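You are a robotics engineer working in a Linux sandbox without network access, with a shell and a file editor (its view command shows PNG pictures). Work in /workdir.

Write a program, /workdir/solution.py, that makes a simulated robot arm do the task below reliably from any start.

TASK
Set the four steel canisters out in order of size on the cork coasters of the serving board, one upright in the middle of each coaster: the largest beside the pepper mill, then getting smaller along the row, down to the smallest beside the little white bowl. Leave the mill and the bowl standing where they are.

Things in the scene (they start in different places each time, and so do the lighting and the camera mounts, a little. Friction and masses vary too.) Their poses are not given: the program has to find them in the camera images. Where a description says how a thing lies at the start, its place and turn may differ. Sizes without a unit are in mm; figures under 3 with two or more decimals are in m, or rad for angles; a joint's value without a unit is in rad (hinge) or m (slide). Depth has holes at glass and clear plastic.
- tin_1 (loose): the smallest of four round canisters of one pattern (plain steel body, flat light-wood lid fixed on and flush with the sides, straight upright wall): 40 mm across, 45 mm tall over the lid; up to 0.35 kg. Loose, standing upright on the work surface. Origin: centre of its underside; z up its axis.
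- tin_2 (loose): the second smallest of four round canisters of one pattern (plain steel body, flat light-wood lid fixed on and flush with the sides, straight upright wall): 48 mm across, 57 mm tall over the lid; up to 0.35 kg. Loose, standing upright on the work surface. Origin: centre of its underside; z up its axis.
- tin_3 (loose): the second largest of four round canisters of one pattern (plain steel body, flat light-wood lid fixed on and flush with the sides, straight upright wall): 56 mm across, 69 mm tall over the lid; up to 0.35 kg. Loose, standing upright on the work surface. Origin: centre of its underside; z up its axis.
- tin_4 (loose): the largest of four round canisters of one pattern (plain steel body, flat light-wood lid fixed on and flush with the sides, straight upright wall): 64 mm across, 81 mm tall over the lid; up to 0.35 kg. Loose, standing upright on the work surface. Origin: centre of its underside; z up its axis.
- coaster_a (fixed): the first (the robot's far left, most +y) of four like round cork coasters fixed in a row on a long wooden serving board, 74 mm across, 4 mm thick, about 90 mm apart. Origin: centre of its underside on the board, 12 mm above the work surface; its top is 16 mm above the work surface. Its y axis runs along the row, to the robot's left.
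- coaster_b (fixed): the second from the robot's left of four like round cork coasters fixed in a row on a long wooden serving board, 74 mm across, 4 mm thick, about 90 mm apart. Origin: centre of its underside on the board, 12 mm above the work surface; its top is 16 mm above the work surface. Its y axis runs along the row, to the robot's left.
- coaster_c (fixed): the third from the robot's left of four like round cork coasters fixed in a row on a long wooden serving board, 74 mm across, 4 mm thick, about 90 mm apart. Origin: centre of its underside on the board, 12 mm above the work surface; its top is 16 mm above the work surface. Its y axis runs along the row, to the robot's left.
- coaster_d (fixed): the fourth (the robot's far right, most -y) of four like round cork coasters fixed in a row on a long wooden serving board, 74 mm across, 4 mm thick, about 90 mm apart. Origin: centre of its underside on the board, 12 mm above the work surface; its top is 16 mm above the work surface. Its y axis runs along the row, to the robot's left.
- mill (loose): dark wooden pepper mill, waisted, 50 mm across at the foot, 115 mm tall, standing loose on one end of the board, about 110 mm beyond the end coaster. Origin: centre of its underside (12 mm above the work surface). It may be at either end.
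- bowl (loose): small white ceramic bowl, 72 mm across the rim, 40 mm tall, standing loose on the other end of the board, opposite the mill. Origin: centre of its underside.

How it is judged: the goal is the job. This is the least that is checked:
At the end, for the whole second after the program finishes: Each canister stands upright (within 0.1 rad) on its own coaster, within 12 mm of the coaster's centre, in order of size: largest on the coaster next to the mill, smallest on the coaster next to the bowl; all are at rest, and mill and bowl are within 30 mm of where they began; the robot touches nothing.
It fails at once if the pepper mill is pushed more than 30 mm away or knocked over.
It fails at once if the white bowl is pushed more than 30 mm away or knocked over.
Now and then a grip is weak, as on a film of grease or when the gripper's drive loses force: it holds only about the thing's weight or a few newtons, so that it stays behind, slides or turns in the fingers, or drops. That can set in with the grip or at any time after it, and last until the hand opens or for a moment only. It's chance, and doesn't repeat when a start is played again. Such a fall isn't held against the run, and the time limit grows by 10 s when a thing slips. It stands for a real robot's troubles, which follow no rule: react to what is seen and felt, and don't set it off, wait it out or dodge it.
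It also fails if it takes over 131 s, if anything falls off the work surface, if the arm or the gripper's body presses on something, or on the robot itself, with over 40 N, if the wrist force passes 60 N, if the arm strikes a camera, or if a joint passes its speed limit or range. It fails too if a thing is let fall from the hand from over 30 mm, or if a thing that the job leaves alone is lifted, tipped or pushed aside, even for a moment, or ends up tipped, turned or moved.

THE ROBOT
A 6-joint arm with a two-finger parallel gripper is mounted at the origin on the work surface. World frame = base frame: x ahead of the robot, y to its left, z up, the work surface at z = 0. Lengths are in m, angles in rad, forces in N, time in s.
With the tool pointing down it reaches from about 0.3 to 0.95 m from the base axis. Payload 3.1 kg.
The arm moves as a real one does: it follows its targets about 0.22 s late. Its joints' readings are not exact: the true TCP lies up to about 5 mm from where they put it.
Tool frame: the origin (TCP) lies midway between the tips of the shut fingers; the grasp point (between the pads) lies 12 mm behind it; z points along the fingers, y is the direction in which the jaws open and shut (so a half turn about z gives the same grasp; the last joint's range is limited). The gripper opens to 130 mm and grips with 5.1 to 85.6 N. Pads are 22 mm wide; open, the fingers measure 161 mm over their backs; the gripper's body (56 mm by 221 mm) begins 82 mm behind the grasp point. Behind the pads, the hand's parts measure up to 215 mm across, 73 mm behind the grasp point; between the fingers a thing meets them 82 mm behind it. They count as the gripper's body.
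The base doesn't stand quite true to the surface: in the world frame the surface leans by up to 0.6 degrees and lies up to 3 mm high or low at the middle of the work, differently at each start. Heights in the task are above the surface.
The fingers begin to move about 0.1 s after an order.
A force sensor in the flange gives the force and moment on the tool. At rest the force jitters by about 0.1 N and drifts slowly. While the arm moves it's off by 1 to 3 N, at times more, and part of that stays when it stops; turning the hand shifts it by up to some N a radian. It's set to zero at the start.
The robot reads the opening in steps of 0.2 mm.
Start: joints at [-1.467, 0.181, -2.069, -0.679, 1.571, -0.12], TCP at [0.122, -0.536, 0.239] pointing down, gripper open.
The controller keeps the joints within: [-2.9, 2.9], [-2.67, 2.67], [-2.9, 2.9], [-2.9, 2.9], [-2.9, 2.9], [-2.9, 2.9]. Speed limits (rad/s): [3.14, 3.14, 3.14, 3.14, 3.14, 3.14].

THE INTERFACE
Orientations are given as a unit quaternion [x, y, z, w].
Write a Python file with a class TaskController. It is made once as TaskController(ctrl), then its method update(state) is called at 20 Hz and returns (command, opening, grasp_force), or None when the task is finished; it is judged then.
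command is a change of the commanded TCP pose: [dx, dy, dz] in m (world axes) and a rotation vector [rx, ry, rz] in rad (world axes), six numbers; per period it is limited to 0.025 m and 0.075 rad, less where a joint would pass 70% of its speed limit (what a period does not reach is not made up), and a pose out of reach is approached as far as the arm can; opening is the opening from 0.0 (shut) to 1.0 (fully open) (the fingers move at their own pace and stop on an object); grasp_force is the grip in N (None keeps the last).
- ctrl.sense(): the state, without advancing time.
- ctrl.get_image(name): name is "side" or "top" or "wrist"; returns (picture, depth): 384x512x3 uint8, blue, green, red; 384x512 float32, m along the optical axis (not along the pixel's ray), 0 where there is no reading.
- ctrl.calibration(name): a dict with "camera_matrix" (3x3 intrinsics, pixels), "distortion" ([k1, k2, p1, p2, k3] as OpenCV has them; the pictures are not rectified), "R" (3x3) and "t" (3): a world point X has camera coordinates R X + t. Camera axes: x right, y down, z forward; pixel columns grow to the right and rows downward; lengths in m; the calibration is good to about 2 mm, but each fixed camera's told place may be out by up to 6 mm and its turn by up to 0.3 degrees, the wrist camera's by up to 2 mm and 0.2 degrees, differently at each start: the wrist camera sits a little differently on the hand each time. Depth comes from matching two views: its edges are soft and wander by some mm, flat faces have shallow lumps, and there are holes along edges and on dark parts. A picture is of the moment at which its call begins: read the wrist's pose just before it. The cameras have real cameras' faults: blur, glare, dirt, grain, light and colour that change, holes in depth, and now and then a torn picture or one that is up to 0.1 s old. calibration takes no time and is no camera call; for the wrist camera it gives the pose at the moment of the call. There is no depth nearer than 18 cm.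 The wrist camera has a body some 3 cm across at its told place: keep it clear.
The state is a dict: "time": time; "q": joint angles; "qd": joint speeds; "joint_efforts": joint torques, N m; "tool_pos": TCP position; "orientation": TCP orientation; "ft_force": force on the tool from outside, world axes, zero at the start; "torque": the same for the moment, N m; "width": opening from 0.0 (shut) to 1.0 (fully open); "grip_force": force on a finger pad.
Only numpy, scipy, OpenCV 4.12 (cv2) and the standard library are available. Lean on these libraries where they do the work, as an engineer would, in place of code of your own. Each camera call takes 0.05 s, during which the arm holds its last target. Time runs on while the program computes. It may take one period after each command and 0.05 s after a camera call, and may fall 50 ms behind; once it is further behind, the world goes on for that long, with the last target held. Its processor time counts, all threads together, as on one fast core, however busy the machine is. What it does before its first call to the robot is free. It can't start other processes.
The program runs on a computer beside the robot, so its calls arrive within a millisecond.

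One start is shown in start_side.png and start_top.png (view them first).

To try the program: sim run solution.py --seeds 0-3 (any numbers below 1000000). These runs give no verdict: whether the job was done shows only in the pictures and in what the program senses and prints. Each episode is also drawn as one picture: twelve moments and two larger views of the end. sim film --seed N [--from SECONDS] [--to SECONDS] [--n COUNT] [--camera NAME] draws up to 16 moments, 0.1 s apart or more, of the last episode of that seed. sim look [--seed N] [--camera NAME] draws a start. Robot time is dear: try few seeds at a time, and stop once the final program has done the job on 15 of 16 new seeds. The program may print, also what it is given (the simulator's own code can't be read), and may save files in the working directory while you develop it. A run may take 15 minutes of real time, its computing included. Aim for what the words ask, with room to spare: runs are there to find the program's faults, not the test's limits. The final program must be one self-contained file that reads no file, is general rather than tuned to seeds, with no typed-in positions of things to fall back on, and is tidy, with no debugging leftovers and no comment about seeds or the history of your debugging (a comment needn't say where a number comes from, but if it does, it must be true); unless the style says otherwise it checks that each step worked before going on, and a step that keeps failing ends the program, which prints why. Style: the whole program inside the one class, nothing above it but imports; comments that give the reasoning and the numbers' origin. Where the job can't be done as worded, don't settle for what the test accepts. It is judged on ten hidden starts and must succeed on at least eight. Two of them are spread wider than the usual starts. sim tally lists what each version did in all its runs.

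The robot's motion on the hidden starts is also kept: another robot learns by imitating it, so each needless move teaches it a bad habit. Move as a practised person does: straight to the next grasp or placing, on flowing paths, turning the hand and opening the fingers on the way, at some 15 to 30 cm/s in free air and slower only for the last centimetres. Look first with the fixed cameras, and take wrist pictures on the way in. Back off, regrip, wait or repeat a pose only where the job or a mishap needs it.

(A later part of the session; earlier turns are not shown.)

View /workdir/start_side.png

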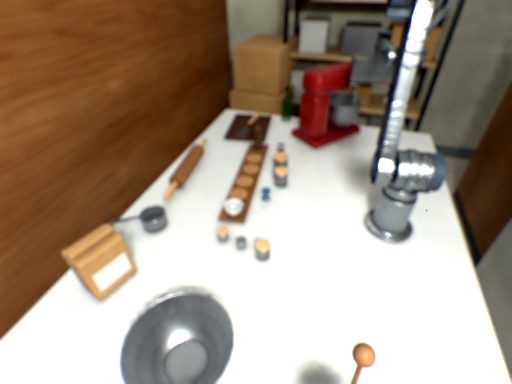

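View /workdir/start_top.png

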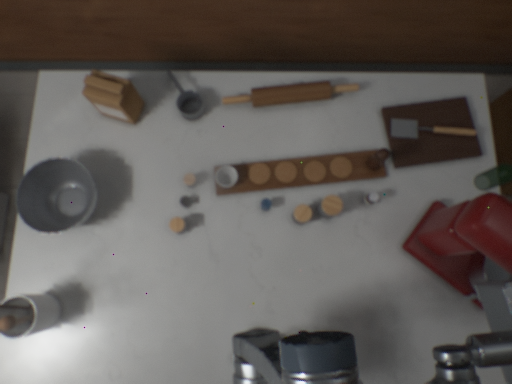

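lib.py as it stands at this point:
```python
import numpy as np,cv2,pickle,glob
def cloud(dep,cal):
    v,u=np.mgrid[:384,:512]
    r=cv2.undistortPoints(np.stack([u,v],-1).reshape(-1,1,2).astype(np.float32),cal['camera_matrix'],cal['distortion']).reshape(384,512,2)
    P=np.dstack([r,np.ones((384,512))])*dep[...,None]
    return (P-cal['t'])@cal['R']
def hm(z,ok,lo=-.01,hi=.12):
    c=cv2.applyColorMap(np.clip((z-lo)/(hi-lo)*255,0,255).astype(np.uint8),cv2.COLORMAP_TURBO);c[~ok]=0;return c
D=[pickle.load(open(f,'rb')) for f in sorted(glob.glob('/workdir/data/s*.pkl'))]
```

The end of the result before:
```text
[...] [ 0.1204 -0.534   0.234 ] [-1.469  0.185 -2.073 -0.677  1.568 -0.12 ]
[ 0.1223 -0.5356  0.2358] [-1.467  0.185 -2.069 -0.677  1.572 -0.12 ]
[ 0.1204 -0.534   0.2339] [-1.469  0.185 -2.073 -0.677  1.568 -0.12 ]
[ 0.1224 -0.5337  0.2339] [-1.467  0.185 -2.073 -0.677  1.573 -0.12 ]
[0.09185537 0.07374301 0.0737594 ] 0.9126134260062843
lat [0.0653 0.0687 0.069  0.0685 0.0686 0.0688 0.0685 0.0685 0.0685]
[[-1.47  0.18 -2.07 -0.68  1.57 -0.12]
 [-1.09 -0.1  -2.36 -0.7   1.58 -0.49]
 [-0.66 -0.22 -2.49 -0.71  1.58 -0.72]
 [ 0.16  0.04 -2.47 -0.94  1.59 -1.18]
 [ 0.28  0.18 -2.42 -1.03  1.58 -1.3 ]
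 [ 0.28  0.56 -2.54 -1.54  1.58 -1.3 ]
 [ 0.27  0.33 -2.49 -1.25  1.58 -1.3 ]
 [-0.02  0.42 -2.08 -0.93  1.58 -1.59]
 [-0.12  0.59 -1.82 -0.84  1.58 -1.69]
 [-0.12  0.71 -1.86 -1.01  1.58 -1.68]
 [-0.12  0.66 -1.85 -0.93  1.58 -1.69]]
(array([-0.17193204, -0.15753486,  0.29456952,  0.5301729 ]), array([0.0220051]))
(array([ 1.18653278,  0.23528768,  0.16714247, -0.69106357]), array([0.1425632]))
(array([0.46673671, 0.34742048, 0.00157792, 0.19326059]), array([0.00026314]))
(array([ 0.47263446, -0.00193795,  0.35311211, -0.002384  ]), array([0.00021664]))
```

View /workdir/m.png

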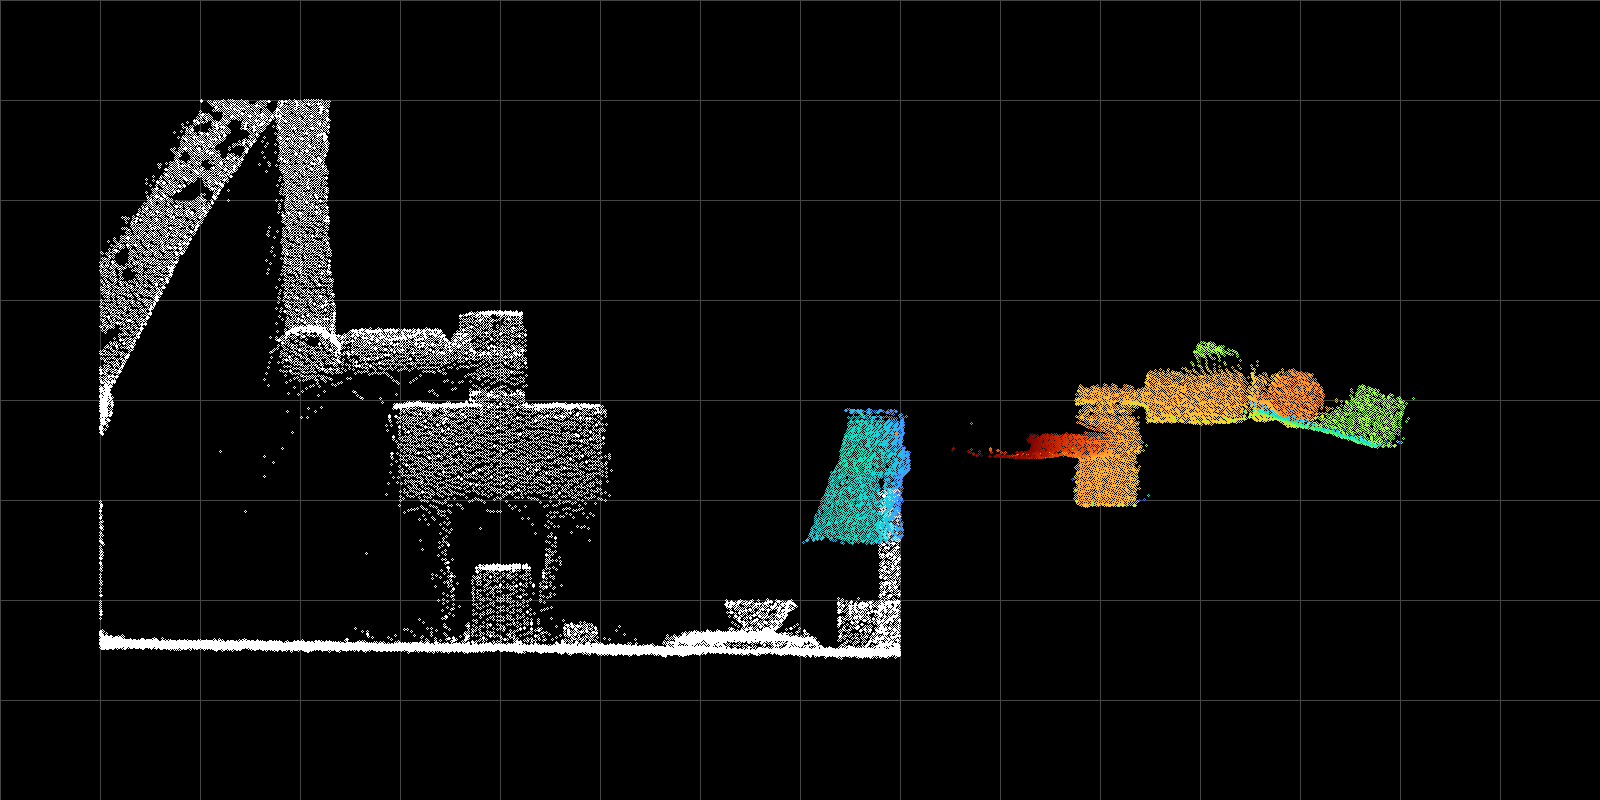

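```bash
cd /workdir; cat > solution.py <<'E'
import itertools
from types import SimpleNamespace

import cv2
import numpy as np
from scipy import ndimage
from scipy.interpolate import BSpline
from scipy.optimize import least_squares, linear_sum_assignment
from scipy.spatial.transform import Rotation


class TaskController:
    """Sets four canisters ("tins") on their coasters, the largest beside the mill.

    The top camera finds everything once and gives a height map to plan paths in. Its errors
    and the arm's can add up to more than the 12 mm allowed, so wrist pictures taken in passing
    tie that survey to the arm's own readings. Each grasp is checked by the fingers, each landing
    by the force sensor, and each placed tin by the wrist camera. A tin that slips is found
    again and picked up as it lies.

    A hand pose is [x, y, z, yaw, tilt]: the TCP, the heading of the tool's x axis, and a turn
    about the jaw axis, which always stays level. Tilt is zero unless a tin has fallen over.
    The steps of the job are generators that yield one arm command per period.
    """

    # From the task description.
    PERIOD = 0.05
    TIN_SIZES = ((0.020, 0.045), (0.024, 0.057), (0.028, 0.069), (0.032, 0.081))  # radius, height
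    COASTER_RADIUS, COASTER_PITCH, COASTER_TOP, BOARD_TOP = 0.037, 0.090, 0.016, 0.012
    MAX_OPENING, PAD_SETBACK = 0.130, 0.012
    STEP_LIMIT, TURN_LIMIT = 0.025, 0.075
    NEAREST_DEPTH = 0.18

    # Measured on the robot, from depth pictures of it and from logged moves.
    WRIST_SETBACK = 0.247       # TCP to where the last two joint axes cross
    WRIST_LINK = 0.193          # from there to the fourth joint
    ARM_OFFSET = 0.0685         # the arm's plane lies this far left of the base axis
    SHOULDER_HEIGHT = 0.245
    DELAY, LAG = 0.09, 0.074    # the arm answers with this delay and two such first-order lags
    HAND_ROW = 255              # below this row of a wrist picture there is only the gripper

    # Chosen.
    SPEED, ACCELERATION = 0.27, 0.8
    TURN_RADIUS = 0.24          # a radian counts as this much path: 1.1 rad/s at full speed
    GRIP = 22.0                 # some six times the heaviest tin's weight, yet a tin that meets
                                # something slides in the pads before the wrist's 60 N limit
    FINGER_GAP = 0.014          # each side of a tin: covers the survey's error by itself
    ROOM = 0.022                # sideways distance wanted between the hand and other things
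    HEADROOM = 0.016            # the same when passing over them
    PLACE_TOLERANCE = 0.007     # of the 12 mm allowed; the rest is for the error of measuring
    MAX_TRIES = 6               # grasps per tin; righting a fallen one may take three
    MAP_ORIGIN, MAP_SHAPE = np.array([-0.05, -0.85]), (210, 340)  # all the arm reaches in front
    CELL, LEVELS = 0.005, 84    # 5 mm voxels, up to 0.42 m
    UP = np.array([0.0, 0.0, 1.0])

    def __init__(self, ctrl):
        self.ctrl = ctrl
        self.state = ctrl.sense()
        tool = Rotation.from_quat(self.state["orientation"])
        heading = tool.apply([1, 0, 0])
        self.pose = np.r_[self.state["tool_pos"], np.arctan2(heading[1], heading[0]), 0.0]
        self.sent = (self.pose[:3].copy(), tool)
        self.history = [(self.state["time"] - 1.0, self.pose.copy())]
        self.lagged = np.array([self.pose, self.pose])
        self.trim = np.zeros(6)
        self.forces = [self.state["ft_force"]]
        self.opening = self.MAX_OPENING
        self.held = None            # the tin in the hand
        self.straddled = None       # the tin that stands between the open fingers
        self.rays = {}
        self.sightings = []
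        self.shift = np.zeros(3)    # from the top camera's frame to the arm's
        self.last_picture = -np.inf
        self.steps = self.job()

    def update(self, state):
        self.state = state
        self.forces = self.forces[-11:] + [state["ft_force"]]
        try:
            command = next(self.steps)
        except StopIteration:
            print("Done: all four canisters were seen standing on their coasters.")
            return None
        except RuntimeError as reason:
            print(f"Stopped: {reason}.")
            return None
        return command, self.opening / self.MAX_OPENING, self.GRIP

    # ------------------------------------------------------------------ the job

    def job(self):
        self.survey()
        while True:
            doubtful = [tin for tin in self.tins if tin.status == "doubtful"]
            loose = [tin for tin in self.tins if tin.status == "loose"]
            if doubtful:
                yield from self.find_again(doubtful[0])
            elif loose:
                tin = self.next_tin(loose)
                if (yield from self.pick(tin)):
                    yield from self.put(tin)
            elif self.straddled:
                yield from self.withdraw()
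            elif any(tin.status == "released" for tin in self.tins):
                for tin in self.tins:
                    if tin.status == "released":
                        tin.status = "doubtful"
            else:
                return

    def next_tin(self, loose):
        """The first tin of the order that needs the least travel with an empty hand."""
        for tin in loose:
            # One that has been handled already may lie in the way of the others.
            if tin.tries:
                return tin

        def travel(order):
            starts = [self.pose] + [tin.coaster.surveyed for tin in order]
            return sum(np.linalg.norm(a[:2] - tin.centre[:2]) for a, tin in zip(starts, order))
        return min(itertools.permutations(loose), key=travel)[0]

    def pick(self, tin):
        """Goes to the tin, measuring it on the way in, and grips it. True if it is held."""
        if tin.tries >= self.MAX_TRIES:
            raise RuntimeError(f"{tin.name} is still not in place after {tin.tries} grasps")
        goal, opening = self.choose_grasp(tin)
        planned = tin.centre.copy()
        # A tin that has been moved was measured afresh, at rest, just before.
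        needs_look = tin.surveyed is not None
        lid = self.top_of(tin)
        path = self.plan(goal, lid + 0.035 - goal[2], max(opening, self.opening))
        gate = lid + 0.008

        def watch():
            if self.state["tool_pos"][2] > path.start_clear or not self.straddled:
                self.straddled, self.opening = None, opening
            if self.check_released():
                return "doubt"
            near = np.linalg.norm(self.state["tool_pos"][:2] - tin.centre[:2]) < 0.10
            if needs_look and near and self.times_seen(tin) < 3 and self.in_view(self.lid_of(tin)):
                self.glance()
            return None

        def may_enter(pose):
            return pose[2] > gate or not needs_look or self.times_seen(tin) > 0

        trouble = yield from self.follow(path, watch, lambda: tin.centre - planned, may_enter)
        if trouble == "doubt":
            return False
        tin.tries += 1
        if trouble is None:
            # The fingers start 0.1 s late, by when the arm has made up these last millimetres.
            yield from self.wait(0.8, lambda: self.distance_behind() < 0.005)
            self.opening = 0.0
            yield from self.wait(1.0, lambda: self.state["grip_force"] > 0.7 * self.GRIP)
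            yield self.aim(self.pose)
            if abs(self.width() - 2 * tin.radius) < 0.004:
                self.take_hold(tin)
                return True
            trouble = f"fingers closed to {self.width() * 1000:.0f} mm"
        print(f"{tin.name}: grasp failed ({trouble}); looking again.")
        self.opening = opening
        yield from self.wait(0.6, lambda: self.width() > opening - 0.004)
        self.straddled, tin.status = tin, "doubtful"
        return False

    def take_hold(self, tin):
        """Notes how the tin sits in the hand. The jaws have centred it along the tool's y."""
        tool = self.rotations(self.pose)
        tin.in_hand = tool.T @ (tin.centre - self.pose[:3]) * [1, 0, 1]
        tin.axis_in_hand = tool.T @ tin.axis
        tin.surveyed, tin.status = None, "held"
        self.held, self.straddled = tin, None

    def put(self, tin):
        """Carries the held tin to its coaster, lowers it until it is felt to land, and lets go."""
        goal, on_coaster = self.choose_placing(tin)
        planned = self.located(tin.coaster)
        path = self.plan(goal, 0.024, self.width(), landing=True)

        def watch():
            if self.width() < 2 * tin.radius - 0.005:
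                return "slipped out"
            position = self.state["tool_pos"]
            apart = np.linalg.norm(position[:2] - goal[:2])
            if apart < 0.015 and position[2] < goal[2] + 0.03:
                # The reading is off by 1 to 3 N in motion, so only a fresh rise counts.
                rise = self.forces[-1][2] - np.median([f[2] for f in self.forces[:-2]])
                if rise > (2.5 if position[2] < goal[2] + 0.006 else 5.0):
                    return "landed"
            # Nearer than this the tin in the hand hides the coaster.
            elif (on_coaster and apart > 0.07 and self.times_seen(tin.coaster) < 2
                  and self.in_view(self.located(tin.coaster))):
                self.glance()
            return None

        outcome = yield from self.follow(
            path, watch, lambda: (self.located(tin.coaster) - planned) * on_coaster)
        if outcome is None:
            # In a weak grip the tin slides up the pads too lightly for its landing to be felt.
            outcome = "landed"
        if outcome == "landed":
            self.pose[2] = self.state["tool_pos"][2]    # takes the pressure off
        elif outcome == "bumped":
            yield from self.lower_after_bump(tin)
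        tool = self.rotations(self.pose)
        tin.centre = self.state["tool_pos"] + tool @ tin.in_hand
        tin.axis = tool @ tin.axis_in_hand
        self.held, self.straddled = None, tin
        self.opening = 2 * (tin.radius + self.FINGER_GAP)
        if outcome == "landed":
            tin.status, tin.misses = "released" if on_coaster else "doubtful", 0
        else:
            print(f"{tin.name}: {outcome} on the way; looking for it.")
            tin.status = "doubtful"
        yield self.aim(self.pose, trim=False)
        if not (yield from self.wait(1.0, lambda: self.width() > 2 * tin.radius + 0.004)):
            raise RuntimeError("the fingers do not open")

    def lower_after_bump(self, tin):
        raise RuntimeError(f"{tin.name} met something on the way")

    def withdraw(self):
        """Rises from the last tin, far enough to see how it stands."""
        goal = self.pose.copy()
        goal[2] = self.top_of(self.straddled) + 0.05
        self.straddled = None

        def watch():
            self.check_released()

        yield from self.follow(self.straight(goal), watch)
        yield from self.wait(0.6, lambda: self.check_released() or (
            all(tin.status != "released" for tin in self.tins) and self.distance_behind() < 0.003))

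    def check_released(self):
        """Looks at a tin just let go, once the hand is above it. True if it is not as it should be."""
        for tin in self.tins:
            if tin.status != "released" or not self.in_view(self.lid_of(tin)):
                continue
            view = self.glance()
            if view is None:
                continue
            lid = self.fit_disc(view, self.lid_of(tin), tin.radius, 0.008)
            if lid is not None and self.is_in_place(tin, lid):
                tin.status, tin.centre = "placed", lid - self.UP * tin.height / 2
                continue
            # One picture may be old or torn; two bad ones are worth stopping for.
            tin.misses += 1
            if tin.misses >= 2:
                tin.status = "doubtful"
                return True
        return False

    def is_in_place(self, tin, lid):
        error = lid - self.UP * tin.height - self.located(tin.coaster)
        return np.linalg.norm(error[:2]) < self.PLACE_TOLERANCE and abs(error[2]) < 0.006

    # ------------------------------------------------------------------ after a mishap

    def find_again(self, tin):
        """Finds where and how a tin has come to rest, with the wrist camera over it."""
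        spot = tin.centre[:2].copy()
        for attempt in range(6):
            yield from self.hover_over(spot)
            found = yield from self.fit_at_rest(tin)
            if found is not None and np.linalg.norm(found[0][:2] - spot) < 0.07:
                break
            if found is not None:
                spot = found[0][:2]
                continue
            seen = self.spot_stray(tin)
            if seen is None:
                # The arm may be hiding it from the fixed cameras: swing a third of a metre aside.
                yield from self.hover_over(np.array([0.4, spot[1] - np.copysign(0.33, spot[1])]))
                seen = self.spot_stray(tin)
            if seen is not None:
                spot = seen
        else:
            raise RuntimeError(f"{tin.name} cannot be found")
        tin.centre, tin.axis = found
        tin.surveyed = None
        in_place = tin.axis[2] > 0.998 and self.is_in_place(tin, self.lid_of(tin))
        tin.status = "placed" if in_place else "loose"

    def hover_over(self, spot):
        """Brings the wrist camera over a spot, high enough to see 0.3 m to either side of it."""
        goals = []
        for yaw in self.pose[3] + np.linspace(-np.pi, np.pi, 25):
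            # The camera looks at a place a little ahead of the fingers.
            xy = spot - 0.03 * np.array([np.cos(yaw), np.sin(yaw)])
            goals += [np.r_[xy, height, yaw, 0.0] for height in (0.15, 0.2)]
        goals = np.array(goals)
        effort = 0.05 * abs(goals[:, 3] - self.pose[3]) + goals[:, 2]
        best, _ = self.best_pose(goals, effort, self.opening)
        if best is None:
            raise RuntimeError("a canister has ended up where the hand cannot go")
        yield from self.follow(self.plan(goals[best], 0.0, self.opening))
        self.straddled = None
        yield from self.wait(0.8, lambda: self.distance_behind() < 0.002)

    def fit_at_rest(self, tin):
        """(centre, axis) of the tin once two pictures agree, for it may still be rolling."""
        last, blanks = None, 0
        for _ in range(12):
            fit = self.fit_stray(self.picture("wrist"), tin)
            if fit is None:
                blanks += 1
                if blanks == 2:
                    break
            elif last is not None and np.linalg.norm(fit[0] - last[0]) < 0.002:
                return fit
            last = fit
            yield from self.wait(0.1 if fit is None or abs(fit[1][2]) > 0.9 else 0.3)
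        return None

    def stray_blobs(self, view, tin):
        """Patches of a picture, about the tin's size, that neither the map nor other tins explain."""
        points = self.cloud(view) + (0 if view.name == "wrist" else self.shift)
        height = points[..., 2] - self.ground(points)
        row, column = self.cells(points - self.shift)
        # Widened by two cells for the map's own error.
        known = cv2.dilate(self.heights, np.ones((5, 5), np.uint8))[row, column]
        stray = (view.depth > 0) & (height > known + 0.010) & (height < 0.115)
        stray &= np.hypot(points[..., 0], points[..., 1]) > 0.2     # not the robot's foot
        for other in self.tins:
            if other is not tin and other.status != "doubtful":
                stray &= self.cylinder_distance(points, other.centre, other.axis, other) > 0.007
        stray = cv2.morphologyEx(stray.astype(np.uint8), cv2.MORPH_OPEN, np.ones((2, 2), np.uint8))
        count, labels = cv2.connectedComponents(stray)
        pixel_area = (view.depth / view.matrix[0, 0]) ** 2
        areas = np.bincount(labels.ravel(), pixel_area.ravel(), count) / (np.pi * tin.radius ** 2)
        warmth = self.warmth(view.colour, (view.depth > 0) & (abs(height) < 0.005))
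        return [(points[labels == k], warmth[labels == k])
                for k in range(1, count) if 0.3 < areas[k] < 4.0]

    def spot_stray(self, tin):
        """Roughly where the fixed cameras see a stray tin, if they do."""
        for name in ("top", "side"):
            spots = [np.median(points[:, :2], axis=0)
                     for points, _ in self.stray_blobs(self.picture(name, 3), tin)
                     if np.ptp(np.percentile(points[:, :2], [5, 95], axis=0), axis=0).max() < 0.11]
            spots = [spot for spot in spots if spot[0] > 0.2 and np.linalg.norm(spot) < 0.95]
            if spots:
                return min(spots, key=lambda spot: np.linalg.norm(spot - tin.centre[:2]))
        return None

    def fit_stray(self, view, tin):
        """Fits the tin's cylinder, standing or lying, to what is stray. The axis points to the lid."""
        best, best_error = None, 0.0016     # wrist depth is good to about 1 mm
        for points, warmth in self.stray_blobs(view, tin):
            sample = points[::len(points) // 300 + 1]
            top = np.percentile(points[:, 2], 95)
            crest = points[points[:, 2] > top - 0.004]
            middle = crest.mean(axis=0)
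            ridge = np.linalg.svd(crest - middle, full_matrices=False)[2][0]
            for axis, drop in ((self.UP, tin.height / 2), (ridge, tin.radius)):
                across = np.linalg.svd(axis[None])[2][1:]

                def unpack(x):
                    direction = axis + x[3:] @ across
                    return x[:3], direction / np.linalg.norm(direction)

                fit = least_squares(lambda x: self.cylinder_distance(sample, *unpack(x), tin),
                                    np.r_[middle[:2], top - drop, 0, 0], loss="soft_l1", f_scale=0.001,
                                    x_scale=[1, 1, 1, 30, 30], max_nfev=15)
                centre, direction = unpack(fit.x)
                # A flat lid fits any of the tins, but only one of them then reaches the ground.
                support = centre[2] - self.half_height(direction, tin) - self.ground(centre)
                error = np.minimum(abs(fit.fun), 0.005).mean()
                if error < best_error and -0.005 < support < self.COASTER_TOP + 0.005:
                    best, best_error = (centre, direction, points, warmth), error
        if best is None:
            return None
        centre, axis, points, warmth = best
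        along = (points - centre) @ axis
        if abs(axis[2]) > 0.7:
            upward = np.sign(axis[2])
            lid_up = np.median(warmth[along * upward > tin.height / 2 - 0.004]) > 0.06
            if abs(axis[2]) > 0.998:
                # Level within the fit's noise; the rim gives a standing tin's middle best.
                axis = self.UP * upward
                end = self.fit_disc(view, centre + self.UP * tin.height / 2, tin.radius, 0.008)
                centre = centre if end is None else end - self.UP * tin.height / 2
            return centre, axis * upward * (1 if lid_up else -1)
        # Lying: the wooden lid shows as a band at one end, and the ends give the middle.
        low, high = np.percentile(along, [1, 99])
        lid_ahead = warmth[along > high - 0.007].mean() > warmth[along < low + 0.007].mean()
        if abs(high - low - tin.height) < 0.006:
            centre = centre + axis * (low + high) / 2
        return centre, axis if lid_ahead else -axis

    @staticmethod
    def cylinder_distance(points, centre, axis, tin):
        """Signed distance of points from the tin's surface."""
        offset = points - centre
        along = offset @ axis
        radial = np.sqrt(np.maximum(np.sum(offset * offset, axis=-1) - along ** 2, 0)) - tin.radius
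        axial = abs(along) - tin.height / 2
        outside = np.hypot(np.maximum(radial, 0), np.maximum(axial, 0))
        return outside + np.minimum(np.maximum(radial, axial), 0)

    # ------------------------------------------------------------------ survey

    def survey(self):
        """Finds the surface, the tins, the coasters and all obstacles with the top camera."""
        for _ in range(3):
            # Depth scatters by 4 mm a pixel and its holes move, so several frames are merged.
            view = self.picture("top", 5)
            points, valid = self.cloud(view), view.depth > 0
            self.fit_surface(points[valid])
            height = np.where(valid, points[..., 2] - self.ground(points), 0).astype(np.float32)
            warmth = self.warmth(view.colour, valid & (abs(height) < 0.005))
            self.tins = self.find_tins(view, points, height, warmth)
            self.coasters = self.find_coasters(view, points, height, warmth)
            if self.tins and self.coasters:
                for tin, coaster in zip(self.tins, self.coasters):
                    tin.coaster = coaster
                self.build_map(view, points, height)
                return
        missing = "the four canisters" if not self.tins else "the board with its mill and bowl"
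        raise RuntimeError(f"the top camera does not show {missing}")

    def fit_surface(self, points):
        """The work surface as a plane; it leans a little, and so does the camera's calibration."""
        points = points[::9]
        points = points[(points[:, 0] > 0.2) & (np.hypot(points[:, 0], points[:, 1]) < 0.85)]
        terms = np.c_[points[:, :2], np.ones(len(points))]
        self.plane = np.zeros(3)
        for band in (0.025, 0.008, 0.005):
            flat = abs(points[:, 2] - terms @ self.plane) < band
            self.plane = np.linalg.lstsq(terms[flat], points[flat, 2], rcond=None)[0]

    def find_tins(self, view, points, height, warmth):
        """The tins, smallest first: round wooden patches told apart by height and width."""
        lids = []
        # Lids have a warmth of about 0.14; steel, glass and the surface have none.
        labels, _ = ndimage.label((height > 0.03) & (warmth > 0.06))
        for k, box in enumerate(ndimage.find_objects(labels), 1):
            inside = labels[box] == k
            if not 40 < inside.sum() < 900:
                continue
            level = np.percentile(height[box][inside], 65)
            top = inside & (abs(height[box] - level) < 0.007)
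            if top.sum() < 0.4 * inside.sum():
                continue
            face = points[box][top]
            # A disc's points spread by half its radius in every direction.
            radii = 2 * np.sqrt(np.linalg.eigvalsh(np.cov(face[:, :2].T)))
            if radii[1] < 1.5 * radii[0]:
                lids.append((face.mean(axis=0), np.median(height[box][top]), radii.mean()))
        misfit = np.array([[abs(level - tall) + abs(radius - wide) for _, level, radius in lids]
                           for wide, tall in self.TIN_SIZES]).reshape(4, -1)
        sizes, matches = linear_sum_assignment(misfit)
        # Neighbouring sizes are 16 mm apart by this measure.
        if len(sizes) < 4 or misfit[sizes, matches].max() > 0.011:
            return None
        tins = []
        for k, (radius, tall) in enumerate(self.TIN_SIZES):
            lid = lids[matches[k]][0]
            lid[2] = self.ground(lid) + tall
            tins.append(SimpleNamespace(
                name=f"canister {k + 1}", radius=radius, height=tall, surveyed=lid, axis=self.UP,
                centre=lid - self.UP * tall / 2, status="loose", tries=0))
        return tins

    def find_coasters(self, view, points, height, warmth):
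        """The coasters from the bowl's end of the board to the mill's."""
        smooth = cv2.medianBlur(height, 5)
        low_wood = (smooth > 0.006) & (smooth < 0.024) & (warmth > 0.06)
        labels, _ = ndimage.label(ndimage.binary_opening(low_wood, iterations=2))
        for k in np.flatnonzero(np.bincount(labels.ravel())[1:] > 1200) + 1:
            wood = points[labels == k][:, :2]
            corners = cv2.boxPoints(cv2.minAreaRect(wood.astype(np.float32))).astype(float)
            short, long = sorted(np.diff(corners[:3], axis=0), key=np.linalg.norm)
            # Four coasters, the mill and the bowl make it half a metre long and a coaster wide.
            if not (0.40 < np.linalg.norm(long) < 0.65 and 0.07 < np.linalg.norm(short) < 0.14):
                continue
            row, middle = long / np.linalg.norm(long), corners.mean(axis=0)
            side = np.array([-row[1], row[0]])
            along, across = (points[..., :2] - middle) @ row, (points[..., :2] - middle) @ side
            ends = []
            for sign in (-1, 1):
                on_end = (abs(along * sign - 0.245) < 0.075) & (abs(across) < 0.045) & (smooth > 0.03)
                if on_end.sum() > 20:
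                    top = np.percentile(smooth[on_end], 90)
                    ends.append((top, np.mean(along[on_end & (smooth > top - 0.02)])))
            if len(ends) < 2:
                continue
            # The mill's top is 127 mm up and the bowl's 52; the row lies midway between them.
            (bowl_top, bowl), (mill_top, mill) = sorted(ends)
            if not bowl_top < 0.075 < mill_top:
                continue
            coasters = []
            for place in (np.arange(4) - 1.5) * self.COASTER_PITCH * np.sign(mill - bowl):
                guess = middle + row * ((mill + bowl) / 2 + place)
                guess = np.r_[guess, self.ground(guess) + self.COASTER_TOP]
                coasters.append(SimpleNamespace(surveyed=self.find_cork(view, guess)))
            self.row_yaw = np.arctan2(row[1], row[0])
            return coasters
        return None

    def find_cork(self, view, guess):
        """A coaster's centre in the top picture, from its height and its colour together.

        Either alone is faint from there. Cork is yellower than the board, in shadow too.
        """
        colour, rise, known = self.patch(view, guess, 0.062)
        known &= abs(rise + 0.002) < 0.007
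        yellow = np.log((colour[..., 1] + 1) / (colour[..., 2] + 1))
        evidence = 0
        for cue in (rise, yellow):
            middle, spread = np.median(cue[known]), np.std(cue[known]) + 1e-9
            evidence = evidence + np.clip((cue - middle) / spread, -1.5, 1.5) * known
        offset, _, _ = self.match_ring(evidence, known, self.COASTER_RADIUS, 0.008)
        return guess + np.r_[offset, 0]

    def build_map(self, view, points, height):
        """Maps all but the tins and the robot: per height, the distance to what reaches that high."""
        kernel = np.ones((3, 3), np.uint8)
        height = cv2.medianBlur(height, 3)
        # At a large step in depth, pixels float in the air between the two surfaces.
        solid = (view.depth > 0) & (cv2.morphologyEx(height, cv2.MORPH_GRADIENT, kernel) < 0.09)
        solid = solid.astype(np.uint8)
        for tin in self.tins:
            outline = tin.centre + self.rim_points(tin.radius + 0.008, tin.height)
            cv2.fillConvexPoly(solid, cv2.convexHull(self.project(view, outline)[0].astype(np.int32)), 0)
        # The arm stands over a strip from the base to the hand, as wide as the gripper's body.
        bearing = np.array([np.cos(self.state["q"][0]), np.sin(self.state["q"][0])])
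        outward = (points[..., :2] - self.pose[:2]) @ bearing
        sideways = (points[..., :2] - self.pose[:2]) @ [-bearing[1], bearing[0]]
        robot = (((outward < 0.055) & (sideways < 0.13) & (sideways > -0.2))
                 | ((outward < 0.10) & (abs(sideways) < 0.06))) & (height > 0.15)
        keep = (solid > 0) & ~robot & (height > 0.008)
        self.heights = np.zeros(self.MAP_SHAPE, np.float32)
        np.maximum.at(self.heights, self.cells(points[keep]), height[keep])
        self.field = np.array([
            cv2.distanceTransform((self.heights <= level * self.CELL).astype(np.uint8), cv2.DIST_L2, 5)
            for level in range(self.LEVELS)]) * np.float32(self.CELL)

    def cells(self, points):
        index = ((points[..., :2] - self.MAP_ORIGIN) / self.CELL).astype(int)
        return (np.clip(index[..., 0], 0, self.MAP_SHAPE[0] - 1),
                np.clip(index[..., 1], 0, self.MAP_SHAPE[1] - 1))

    def ground(self, points):
        return points[..., :2] @ self.plane[:2] + self.plane[2] + self.shift[2]

    # ------------------------------------------------------------------ pictures

    def picture(self, name, frames=1):
        """One picture, or the median of several (which drops torn ones), with its calibration."""
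        calibration = self.ctrl.calibration(name)
        colours, depths = zip(*[self.ctrl.get_image(name) for _ in range(frames)])
        self.state = self.ctrl.sense()
        colour, depth = colours[0], depths[0]
        if frames > 1:
            colour = np.sort(np.array(colours, np.float32), axis=0)[1:-1].mean(axis=0)
            depths = np.sort(depths, axis=0)
            holes = np.minimum((depths == 0).sum(axis=0), frames - 1)[None]
            depth = (np.take_along_axis(depths, (holes + frames - 1) // 2, 0)[0]
                     + np.take_along_axis(depths, (holes + frames) // 2, 0)[0]) / 2
        rotation, translation = calibration["R"], calibration["t"]
        return SimpleNamespace(
            name=name, colour=colour, depth=depth, rotation=rotation, eye=-rotation.T @ translation,
            matrix=calibration["camera_matrix"], distortion=calibration["distortion"])

    def cloud(self, view):
        """The world point of every pixel."""
        if view.name not in self.rays:
            rows, columns = np.indices(view.depth.shape, np.float32)
            pixels = np.dstack([columns, rows]).reshape(-1, 1, 2)
            flat = cv2.undistortPoints(pixels, view.matrix, view.distortion)
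            self.rays[view.name] = np.dstack([flat.reshape(*rows.shape, 2), np.ones_like(rows)])
        return (self.rays[view.name] * view.depth[..., None]) @ view.rotation + view.eye

    @staticmethod
    def project(view, points):
        """Pixels and depths of world points. The lenses' tangential terms are below 0.1 pixel."""
        local = (points - view.eye) @ view.rotation.T
        flat = local[..., :2] / local[..., 2:]
        r2 = np.minimum(np.sum(flat ** 2, axis=-1, keepdims=True), 2.0)
        k1, k2, _, _, k3 = view.distortion
        flat = flat * (1 + r2 * (k1 + r2 * (k2 + r2 * k3)))
        return flat * np.diag(view.matrix)[:2] + view.matrix[:2, 2], local[..., 2]

    @staticmethod
    def warmth(colour, surface):
        """How much redder than blue each pixel is, with the pale work surface taken as white."""
        balanced = (colour + 1.0) / (np.median(colour[surface][::7], axis=0) + 1.0)
        return (balanced[..., 2] - balanced[..., 0]) / balanced.sum(axis=-1)

    def patch(self, view, centre, reach):
        """A level square round a point at 1 mm a pixel: colour, height above it, and where known."""
        steps = np.arange(-round(reach * 1000), round(reach * 1000) + 1) / 1000
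        x, y = np.meshgrid(steps, steps, indexing="ij")
        pixels, distance = self.project(view, centre + np.dstack([x, y, 0 * x]))
        pixels = pixels.astype(np.float32)
        depth = cv2.remap(view.depth, pixels, None, cv2.INTER_NEAREST)
        colour = cv2.remap(view.colour, pixels, None, cv2.INTER_LINEAR).astype(np.float32)
        return colour, (view.eye[2] - centre[2]) * (1 - depth / distance), depth > 0

    @staticmethod
    def match_ring(evidence, known, radius, band):
        """Where in a patch the evidence is high just inside a circle and low just outside it.

        Returns the offset, the mean agreement there, and the share of the circle that was seen.
        """
        size = round((radius + band) * 1000)
        edge = radius - np.hypot(*np.mgrid[-size:size + 1, -size:size + 1]) / 1000
        ring = (np.clip(edge / 0.002, -1, 1) * (abs(edge) < band)).astype(np.float32)
        score = cv2.matchTemplate(evidence.astype(np.float32), ring, cv2.TM_CCORR)
        i, j = np.unravel_index(np.argmax(score), score.shape)
        seen = np.sum(abs(ring) * known[i:i + 2 * size + 1, j:j + 2 * size + 1]) + 1e-6
        offset = (np.array([i, j]) - (len(score) - 1) / 2) / 1000
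        return offset, score[i, j] / seen, seen / abs(ring).sum()

    def fit_disc(self, view, guess, radius, step):
        """The centre of a level disc near `guess` that stands `step` above what is round it."""
        _, rise, known = self.patch(view, guess, radius + 0.004 + 0.018)
        half, core = len(rise) // 2, round(radius * 500)
        middle = np.s_[half - core:half + core + 1, half - core:half + core + 1]
        if known[middle].mean() < 0.5:
            return None
        top = np.median(rise[middle][known[middle]])
        known &= rise < top + 0.004
        evidence = np.clip((rise - top) / (step / 2) + 1, -1, 1) * known
        offset, agreement, seen = self.match_ring(evidence, known, radius, 0.004)
        if abs(top) > 0.012 or agreement < 0.6 or seen < 0.6:
            return None
        # Slide along the line of sight from the guessed height to the measured one.
        return view.eye + (guess + np.r_[offset, 0] - view.eye) * (1 - top / (view.eye[2] - guess[2]))

    def in_view(self, point):
        """Whether the wrist camera has a point in its picture, clear of the gripper, with depth."""
        calibration = self.ctrl.calibration("wrist")
        x, y, depth = calibration["camera_matrix"] @ (calibration["R"] @ point + calibration["t"])
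        return (depth > self.NEAREST_DEPTH + 0.015 and 45 < x / depth < 467
                and 35 < y / depth < self.HAND_ROW - 25)

    def glance(self):
        """Takes a wrist picture in passing and measures every surveyed thing that is in it."""
        # Each picture holds the arm's target for a period, so they are spaced out.
        if self.state["time"] < self.last_picture + 0.17:
            return None
        self.last_picture = self.state["time"]
        standing = [tin for tin in self.tins if tin.surveyed is not None]
        marks = [(tin, tin.radius, 0.008) for tin in standing]
        marks += [(tin.coaster, self.COASTER_RADIUS, self.COASTER_TOP - self.BOARD_TOP)
                  for tin in self.tins if tin.status not in ("released", "placed")]
        marks = [mark for mark in marks if self.in_view(self.located(mark[0]))]
        view = self.picture("wrist")
        for mark, radius, step in marks:
            centre = self.fit_disc(view, self.located(mark), radius, step)
            # Once the frames are tied, a jump of 8 mm is an old picture, not a survey error.
            if centre is not None and (len(self.sightings) < 6
                                       or np.linalg.norm(centre - self.located(mark)) < 0.008):
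                self.sightings.append((mark, mark.surveyed, centre - mark.surveyed))
        if self.sightings:
            self.shift = np.median([offset for _, _, offset in self.sightings], axis=0)
        for tin in standing:
            tin.centre = self.located(tin) - self.UP * tin.height / 2
        return view

    def times_seen(self, mark):
        return sum(seen is mark for seen, _, _ in self.sightings)

    def located(self, mark):
        """A surveyed lid or coaster in the arm's frame.

        Its own sightings count most, then those of its neighbours, as the errors of camera and
        arm change slowly from place to place. Sightings far from the median are left out.
        """
        if not self.sightings:
            return mark.surveyed.copy()
        marks, places, offsets = zip(*self.sightings)
        offsets = np.array(offsets)
        weights = 0.15 / (1 + np.sum((np.array(places) - mark.surveyed) ** 2, axis=1) / 0.15 ** 2)
        weights[[seen is mark for seen in marks]] = 1.0
        apart = np.linalg.norm(offsets[:, None] - offsets, axis=2)
        weights *= apart[np.argmin(apart @ weights)] < 0.004
        return mark.surveyed + weights @ offsets / weights.sum()

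    # ------------------------------------------------------------------ shapes and clearance

    @staticmethod
    def half_height(axis, tin):
        return abs(axis[2]) * tin.height / 2 + np.hypot(axis[0], axis[1]) * tin.radius

    def top_of(self, tin):
        return tin.centre[2] + self.half_height(tin.axis, tin)

    @staticmethod
    def lid_of(tin):
        return tin.centre + tin.axis * tin.height / 2

    @staticmethod
    def rim_points(radius, height):
        """Points round both rims of an upright cylinder centred on the origin."""
        angles = np.linspace(0, 2 * np.pi, 10, endpoint=False)
        return np.array([[radius * np.cos(a), radius * np.sin(a), z]
                         for z in (-height / 2, height / 2) for a in angles])

    @staticmethod
    def rotations(poses):
        """Tool orientations, as matrices, of one or many poses."""
        poses = np.asarray(poses)
        angles = np.c_[poses[..., 3:].reshape(-1, 2), np.full(poses[..., 0].size, np.pi)]
        return Rotation.from_euler("ZYX", angles).as_matrix().reshape(*poses.shape[:-1], 3, 3)

    def hand_spheres(self, opening):
        """The hand and what it holds as spheres [x, y, z, radius] in the tool frame."""
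        spheres = [[0.065, 0.016, -0.179, 0.022]]       # the camera, from its calibration
        for side in (-1, 1):
            # Fingers 22 mm wide and 15.5 mm thick; their slides; the corners of the body.
            spheres += [[x, side * (opening / 2 + 0.008), -back, 0.008]
                        for x in (-0.004, 0.004) for back in (0.008, 0.045)]
            spheres += [[0, side * (opening / 2 + 0.029), -0.099, 0.014]]
            spheres += [[x, side * 0.103, -0.102, 0.008] for x in (-0.02, 0.02)]
            spheres += [[0, side * 0.083, -0.167, 0.028]]
        spheres += [[0, y, -0.122, 0.028] for y in np.linspace(-0.083, 0.083, 5)]
        if self.held:
            tin = self.held
            frame = np.linalg.svd(tin.axis_in_hand[None])[2][::-1]
            rims = tin.in_hand + self.rim_points(tin.radius - 0.003, tin.height - 0.006) @ frame
            spheres += [[*point, 0.003] for point in rims]
            spheres += [[*(tin.in_hand + end * tin.axis_in_hand * (tin.height / 2 - 0.015)), 0.015]
                        for end in (-1, 1)]
        return np.array(spheres)

    def wrist_layout(self, positions, tools):
        """Where the wrist is, the way its link points, and the direction of the fourth joint's axis."""
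        wrist = positions - self.WRIST_SETBACK * tools[..., 2]
        reach = np.maximum(np.hypot(wrist[..., 0], wrist[..., 1]), self.ARM_OFFSET)
        bearing = np.arctan2(wrist[..., 1], wrist[..., 0]) - np.arcsin(self.ARM_OFFSET / reach)
        left = np.stack([-np.sin(bearing), np.cos(bearing), 0 * bearing], axis=-1)
        link = np.cross(tools[..., 2], left)
        return wrist, link / np.linalg.norm(link, axis=-1, keepdims=True), left

    def reachable(self, poses):
        tools = self.rotations(poses)
        wrist, link, left = self.wrist_layout(poses[:, :3], tools)
        # The last joint, counted on from its value for a hand that points straight down.
        upright = np.arctan2(-left[:, 0], left[:, 1]) - poses[:, 3]
        last = np.arctan2(-np.sum(link * tools[..., 1], axis=1), np.sum(link * tools[..., 0], axis=1))
        last = upright + (last - upright + np.pi) % (2 * np.pi) - np.pi
        fourth = wrist - self.WRIST_LINK * link - self.ARM_OFFSET * left
        stretch = np.linalg.norm(fourth - self.UP * self.SHOULDER_HEIGHT, axis=1)
        # Upper arm and forearm together measure 0.82 m. With the tool down, 0.3 m from the base
        # axis is the stated inner limit, which puts the fourth joint 0.1 m out.
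        return ((abs(last) < 2.7) & (stretch < 0.79) & (fourth[:, 2] > 0.09)
                & (fourth[:, 0] * left[:, 1] - fourth[:, 1] * left[:, 0] > 0.095))

    def clearance(self, positions, tools, opening, headroom, ignore=None):
        """Least sideways distance from hand, load and wrist to whatever comes up to their height."""
        spheres = self.hand_spheres(opening)
        hand = positions[..., None, :] + spheres[:, :3] @ np.swapaxes(tools, -1, -2)
        wrist, link, left = self.wrist_layout(positions, tools)
        arm = [wrist - share * self.WRIST_LINK * link for share in (0, 0.33, 0.67, 1)]
        arm.append(arm[-1] - 0.07 * left)       # the fourth joint's motor sticks out to the right
        points = np.concatenate([hand, np.stack(arm, axis=-2)], axis=-2)
        radii = np.r_[spheres[:, 3], np.full(len(arm), 0.037)]
        bottoms = points[..., 2] - radii - headroom
        # Level 2 and up, since the surface itself is no obstacle.
        levels = np.clip(((bottoms - self.ground(points)) / self.CELL).astype(int), 2, self.LEVELS - 1)
        distance = self.field[(levels, *self.cells(points - self.shift))] - self.CELL / 2
        for tin in self.tins:
            if tin is not self.held and tin is not ignore:
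                low = bottoms < self.top_of(tin)
                footprint = tin.radius if abs(tin.axis[2]) > 0.99 else np.hypot(tin.radius, tin.height / 2)
                apart = np.linalg.norm(points[low][:, :2] - tin.centre[:2], axis=1) - footprint
                distance[low] = np.minimum(distance[low], apart)
        return (distance - radii).min(axis=-1)

    # ------------------------------------------------------------------ choosing poses and paths

    def best_pose(self, poses, effort, opening, ignore=None, least=0.002):
        """Index and clearance of the pose that best combines little effort with room for the hand."""
        room = self.clearance(poses[:, :3], self.rotations(poses), opening, 0.006, ignore)
        cost = effort + 15 * np.maximum(self.ROOM - room, 0)
        cost[(room < least) | ~self.reachable(poses)] = np.inf
        best = np.argmin(cost)
        return (best, room[best]) if np.isfinite(cost[best]) else (None, 0.0)

    def choose_grasp(self, tin):
        """The hand's pose and opening for gripping a tin across its width."""
        lean = np.arccos(np.clip(tin.axis[2], -1, 1))
        if abs(tin.axis[2]) > 0.998:
            yaws = self.pose[3] + np.radians(np.arange(-180, 180, 5))
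        else:
            # The jaws must lie square to the tin's axis.
            heading = np.arctan2(tin.axis[1], tin.axis[0])
            yaws = heading + np.pi * np.arange(-2, 3)
        poses, effort = [], []
        for yaw in yaws:
            toward = np.sign(np.cos(yaw) * tin.axis[0] + np.sin(yaw) * tin.axis[1])
            if lean < 0.6:
                # Along the axis, and above the middle so that it hangs straight in a weak grip.
                grip, tilts = tin.centre + tin.axis * 0.1 * tin.height, [toward * lean]
            elif lean < 2.5:
                # A lying tin takes a quarter turn to stand. The hand leans 30 to 45 degrees toward
                # the lid now and the rest the other way later; 4 mm up keeps the pads off the ground.
                grip = tin.centre + 0.004 * self.UP
                tilts = [toward * (lean - np.radians(later)) for later in (45, 60)]
            else:
                # On its lid: one quarter turn lays it down, the next grasp stands it up.
                grip, tilts = tin.centre + 0.004 * self.UP, [np.pi / 4]
            for tilt in tilts:
                fingers = self.rotations([0, 0, 0, yaw, tilt])[:, 2]
                poses.append(np.r_[grip + self.PAD_SETBACK * fingers, yaw, tilt])
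                # Turning now, and turning later to bring the jaws across the row.
                later = abs((yaw - self.row_yaw + np.pi / 2) % np.pi - np.pi / 2)
                effort.append(0.06 * (abs(yaw - self.pose[3]) + max(later - 0.15, 0)) - 0.1 * abs(tilt))
        # In a tight spot the fingers are opened less.
        for gap, least in ((self.FINGER_GAP, 0.010), (0.008, 0.002), (0.005, -0.004)):
            opening = 2 * (tin.radius + gap)
            best, _ = self.best_pose(np.array(poses), np.array(effort), opening, tin, least)
            if best is not None:
                return poses[best], opening
        raise RuntimeError(f"there is no room for the fingers round {tin.name}")

    def choose_placing(self, tin):
        """The hand's pose for setting the held tin down, and whether that is on its coaster."""
        inverted = tin.axis[2] < np.cos(2.5)
        tilt = -np.pi / 4 if inverted else -np.arctan2(tin.axis_in_hand[0], -tin.axis_in_hand[2])
        rest = tin.radius if inverted else tin.height / 2
        opening = 2 * (tin.radius + self.FINGER_GAP)

        def best_over(spots, turns, least):
            yaws = self.pose[3] + np.linspace(-2 * np.pi, 2 * np.pi, 2 * turns + 1)
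            poses = np.array([[*spot, yaw, tilt] for spot in spots for yaw in yaws])
            poses[:, :3] += self.UP * rest - self.rotations(poses) @ tin.in_hand
            effort = (0.06 * abs(poses[:, 3] - self.pose[3])
                      + np.linalg.norm(poses[:, :2] - self.pose[:2], axis=1))
            # The hand is checked empty and open, as it will be when it lets go.
            self.held = None
            best, _ = self.best_pose(poses, effort, opening, tin, least)
            self.held = tin
            return None if best is None else poses[best]

        coaster = self.located(tin.coaster)
        taken = any(np.linalg.norm(other.centre[:2] - coaster[:2]) < tin.radius + other.radius + 0.008
                    for other in self.tins if other is not tin)
        if not inverted and not taken:
            goal = best_over([coaster], 72, 0.002 if abs(tilt) < 0.3 else 0.012)
            if goal is not None:
                return goal, True
        # Otherwise on the nearest free part of the surface, to be gripped again from above.
        offsets = np.mgrid[-0.24:0.25:0.06, -0.24:0.25:0.06].reshape(2, -1).T
        spots = tin.centre[:2] + offsets
        room = self.field[(2, *self.cells(spots))]
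        for other in self.tins:
            if other is not tin:
                room = np.minimum(room, np.linalg.norm(spots - other.centre[:2], axis=1) - other.radius)
        spots = spots[(room > tin.height + 0.02) & (spots[:, 0] > 0.25)]
        goal = best_over(np.c_[spots, self.ground(spots)], 12, 0.012) if len(spots) else None
        if goal is None:
            raise RuntimeError(f"there is no room to set {tin.name} down")
        return goal, False

    def plan(self, goal, entry, opening, landing=False):
        """A path that leaves upward, arcs over or round what is in the way, and drops `entry` m.

        Arcs of several heights and sideways bulges are tried, shortest first. With a tin in the
        hand, height costs extra: from low down, one that slips lands upright.
        """
        start = self.pose.copy()
        leave = 0.010 if self.held else 0.0
        if self.straddled:
            leave = max(self.top_of(self.straddled) + 0.012 + 0.011 * abs(np.sin(start[4])) - start[2], 0)
        first, last = start[:3] + self.UP * leave, goal[:3] + self.UP * entry
        chord = (last - first) * [1, 1, 0]
        span = np.linalg.norm(chord)
        aside = np.cross(self.UP, chord) / (span + 1e-9)
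        rises = np.array([0.02, 0.04, 0.065, 0.095, 0.135, 0.19])
        bulges = np.array([0, -0.03, 0.03, -0.065, 0.065, -0.12, 0.12])
        rise_a, rise_b, bulge_a, bulge_b = (grid.reshape(-1, 1) for grid in np.meshgrid(
            rises - 0.02 * (leave == 0), rises - 0.02 * (entry == 0), bulges, bulges))
        over_first, over_last = first + self.UP * rise_a, last + self.UP * rise_b
        corners = np.stack([
            first + 0 * rise_a, over_first,
            0.7 * over_first + 0.3 * over_last + aside * bulge_a,
            0.3 * over_first + 0.7 * over_last + aside * bulge_b,
            over_last, last + 0 * rise_a], axis=1)

        def sample(count):
            u = np.linspace(0, 1, count)
            basis = BSpline.design_matrix(u, [0, 0, 0, 0.2, 0.5, 0.8, 1, 1, 1], 2).toarray()
            turned = np.clip((u - 0.04) / 0.88, 0, 1)[:, None]
            return basis, start[3:] + (goal[3:] - start[3:]) * turned ** 2 * (3 - 2 * turned)

        basis, angles = sample(36)
        curves = basis @ corners
        tools = self.rotations(np.c_[curves[0], angles])
        cost = np.linalg.norm(np.diff(curves, axis=1), axis=2).sum(axis=1)
        cost += 0.25 * (abs(bulge_a) + abs(bulge_b) + abs(bulge_a - bulge_b))[:, 0]
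        cost += (1.5 if self.held else 0.0) * curves[..., 2].mean(axis=1)
        cost += 10 * np.maximum(0.31 - np.hypot(curves[..., 0], curves[..., 1]).min(axis=1), 0)
        # A tin that is being looked for is not where it was last known.
        ignore = self.straddled if self.straddled and self.straddled.status == "doubtful" else None
        best, best_cost, order = None, np.inf, np.argsort(cost)
        for batch in np.array_split(order, len(order) // 24):
            if cost[batch[0]] > best_cost:
                break
            room = self.clearance(curves[batch], tools, opening, self.HEADROOM, ignore)
            # Near its ends a path cannot have more room than the ends themselves have.
            wanted = np.full(room.shape, self.ROOM)
            for end in (0, -1):
                away = np.linalg.norm(curves[batch] - curves[batch][:, [end]], axis=2)
                wanted = np.minimum(wanted, room[:, [end]] + 0.25 * np.maximum(away - 0.02, 0))
            total = cost[batch] + 12 * np.maximum(wanted - room, 0).max(axis=1)
            total[(room < np.minimum(wanted - 0.006, 0.004)).any(axis=1)] = np.inf
            if total.min() < best_cost:
                best, best_cost = batch[np.argmin(total)], total.min()
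        if best is None:
            raise RuntimeError("there is no free path for the hand")

        basis, angles = sample(160)
        arc = np.c_[basis @ corners[best], angles]
        # A landing is aimed 8 mm too deep and ended by touch.
        end = goal - [0, 0, 0.008 * landing, 0, 0]
        poses = np.vstack([np.linspace(start, arc[0], 20), arc, np.linspace(arc[-1], end, 40)])
        limit = np.full(len(poses), self.SPEED)
        if entry:
            above = np.maximum(poses[-40:, 2] - goal[2], 0)
            # Touching at 12 mm/s, the arm's lag presses with about 10 N (it gives 4 N per mm).
            limit[-40:] = np.minimum(0.012 + 6 * above, 0.16) if landing else 0.16
        return SimpleNamespace(poses=poses, limit=limit, start_clear=first[2] - 0.006, entry=last[2])

    def straight(self, goal):
        return SimpleNamespace(poses=np.linspace(self.pose, goal, 40), limit=np.full(40, self.SPEED))

    # ------------------------------------------------------------------ moving

    def timing(self, path):
        """The path's poses and their times, within the limits of speed and acceleration."""
        scaled = path.poses * [1, 1, 1, self.TURN_RADIUS, self.TURN_RADIUS]
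        distinct = np.r_[True, np.linalg.norm(np.diff(scaled, axis=0), axis=1) > 1e-6]
        poses, speed, moves = path.poses[distinct], path.limit[distinct], np.diff(scaled[distinct], axis=0)
        if len(poses) < 3:
            return path.poses[[0, -1]], np.array([0, self.PERIOD])
        steps = np.linalg.norm(moves, axis=1)
        bend = np.linalg.norm(np.diff(moves / steps[:, None], axis=0), axis=1) / (steps[1:] + steps[:-1]) * 2
        speed[1:-1] = np.minimum(speed[1:-1], np.sqrt(1.5 * self.ACCELERATION / (bend + 1e-6)))
        speed[[0, -1]] = 0
        # v^2 may change by no more than 2 a s, forward and backward.
        gain = 2 * self.ACCELERATION * np.r_[0, np.cumsum(steps)]
        squared = np.minimum(gain + np.minimum.accumulate(speed ** 2 - gain),
                             np.minimum.accumulate((speed ** 2 + gain)[::-1])[::-1] - gain)
        speed = np.sqrt(np.maximum(squared, 0))
        return poses, np.r_[0, np.cumsum(2 * steps / (speed[1:] + speed[:-1]))]

    def follow(self, path, watch=None, correction=None, may_enter=None):
        """Runs along a path. Returns None at its end, or the reason why it was stopped.

        `watch` is called every period and may give such a reason; `correction` tells how far the
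        goal has moved since planning; `may_enter` can hold the hand back on its last descent.
        """
        poses, times = self.timing(path)
        clock, held_back, offset = 0.0, 0.0, np.zeros(5)
        previous = self.state["time"] - self.PERIOD
        while clock < times[-1]:
            reason = watch() if watch else None
            # Moving free, the force wavers by 3 N or so.
            if not reason and np.linalg.norm(self.forces[-1] - np.median(self.forces, axis=0)) > 12:
                reason = "bumped"
                self.pose[:3] = self.state["tool_pos"]
            if reason:
                return reason
            # The period spent on a picture is made up, so that the arm keeps its pace.
            elapsed = min(self.state["time"] - previous, 2 * self.PERIOD)
            previous = self.state["time"]
            if correction:
                offset[:3] += 0.35 * (correction() - offset[:3])
            pose = np.array([np.interp(clock + elapsed, times, column) for column in poses.T])
            descending = np.linalg.norm(pose[:2] - poses[-1, :2]) < 1e-6
            if may_enter and descending and not may_enter(pose):
                held_back += elapsed
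                if held_back > 1.0:
                    return "not seen where it was"
                pose = self.pose
            else:
                clock, pose = clock + elapsed, pose + offset
            yield self.aim(pose, trim=not (descending and self.held))
        return None

    def wait(self, seconds, until=None):
        """Holds the pose until the condition is met (True) or the time is up (False)."""
        deadline = self.state["time"] + seconds
        while self.state["time"] < deadline:
            if until and until():
                return True
            yield self.aim(self.pose, trim=False)
        return False

    def aim(self, pose, trim=True):
        """The command that moves the arm's target to `pose`.

        Commands are increments, and the target they add to starts some millimetres from the
        arm's reading. So a model of the lag tells where the arm ought to be by now, and any
        lasting difference from its reading is trimmed away, though never while it touches things.
        """
        now = self.state["time"]
        times = np.array([time for time, _ in self.history])
        for instant in np.arange(max(times[-1], now - 1.0) + 0.005, now, 0.01):
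            active = max(np.searchsorted(times, instant - self.DELAY) - 1, 0)
            inputs = np.array([self.history[active][1], self.lagged[0]])
            self.lagged += (inputs - self.lagged) * (1 - np.exp(-0.01 / self.LAG))
        self.pose = np.array(pose)
        self.history = self.history[-6:] + [(now, self.pose.copy())]
        if trim:
            due = self.lagged[1]
            twist = Rotation.from_matrix(self.rotations(due)) * Rotation.from_quat(self.state["orientation"]).inv()
            self.trim += 0.06 * np.r_[due[:3] - self.state["tool_pos"], twist.as_rotvec()]
        position, orientation = self.sent
        move = self.pose[:3] + self.trim[:3] - position
        target = Rotation.from_rotvec(self.trim[3:]) * Rotation.from_matrix(self.rotations(self.pose))
        turn = (target * orientation.inv()).as_rotvec()
        move *= min(1, 0.99 * self.STEP_LIMIT / (np.linalg.norm(move) + 1e-12))
        turn *= min(1, 0.99 * self.TURN_LIMIT / (np.linalg.norm(turn) + 1e-12))
        self.sent = (position + move, Rotation.from_rotvec(turn) * orientation)
        return np.r_[move, turn]

    def distance_behind(self):
        return np.linalg.norm(self.pose[:3] - self.state["tool_pos"])

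    def width(self):
        return self.state["width"] * self.MAX_OPENING
E
cat > off.py <<'E'
from lib import *
import time,itertools
from solution import TaskController as T
class Fake:
    def __init__(s,d): s.d=d;s.i=itertools.count()
    def sense(s): return s.d['state']
    def calibration(s,n): return s.d[n]['cal']
    def get_image(s,n): L=s.d[n]['im'];return L[next(s.i)%len(L)]
if __name__=='__main__':
  ims=[];np.set_printoptions(suppress=True,precision=1,linewidth=200)
  for d in D:
    c=T(Fake(d));t=time.process_time()
    try:c.survey()
    except RuntimeError as e: print(e);continue
    t1=time.process_time();tin=c.next_tin(c.tins);g,o=c.choose_grasp(tin);p=c.plan(g,.07,.13);t2=time.process_time()
    C=np.array([k.surveyed for k in c.coasters]);print('%.2f %.2f'%(t1-t,t2-t1),np.linalg.norm(np.diff(C,axis=0),axis=1)*1e3,g.round(3)*[1e3,1e3,1e3,1,1],c.timing(p)[1][-1])
    v=c.picture('top',4);im=np.clip(v.colour*1.5,0,255).astype(np.uint8);im=cv2.resize(im,None,fx=3,fy=3,interpolation=cv2.INTER_CUBIC)
    a=np.linspace(0,6.28,24)
    for q,r in [(k.surveyed,.037) for k in c.coasters]+[(k.surveyed,k.radius) for k in c.tins]:
        for u in c.project(v,q+r*np.c_[np.cos(a),np.sin(a),0*a])[0]: cv2.circle(im,tuple((u*3+1).round().astype(int)),1,(0,255,0),-1)
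    for i,k in enumerate(c.tins):
        for q in (k.surveyed,k.coaster.surveyed):cv2.putText(im,str(i+1),tuple((c.project(v,q)[0]*3).astype(int)),0,.5,(255,0,0),2)
    m=hm(c.heights,c.heights>0,0,.4)
    for q in p.poses: m[c.cells(q[:3])]=255
    ims.append(np.hstack([im[320:740,300:1220],cv2.resize(m[::-1,::-1],None,fx=2,fy=2,interpolation=0)]))
  cv2.imwrite('m.png',np.vstack(ims[:4]));cv2.imwrite('m2.png',np.vstack([np.hstack([ims[k][:,:920],ims[k+1][:,:920]]) for k in range(4,len(ims)-1,2)]))
E
OMP_NUM_THREADS=1 OPENBLAS_NUM_THREADS=1 python3 off.py
```

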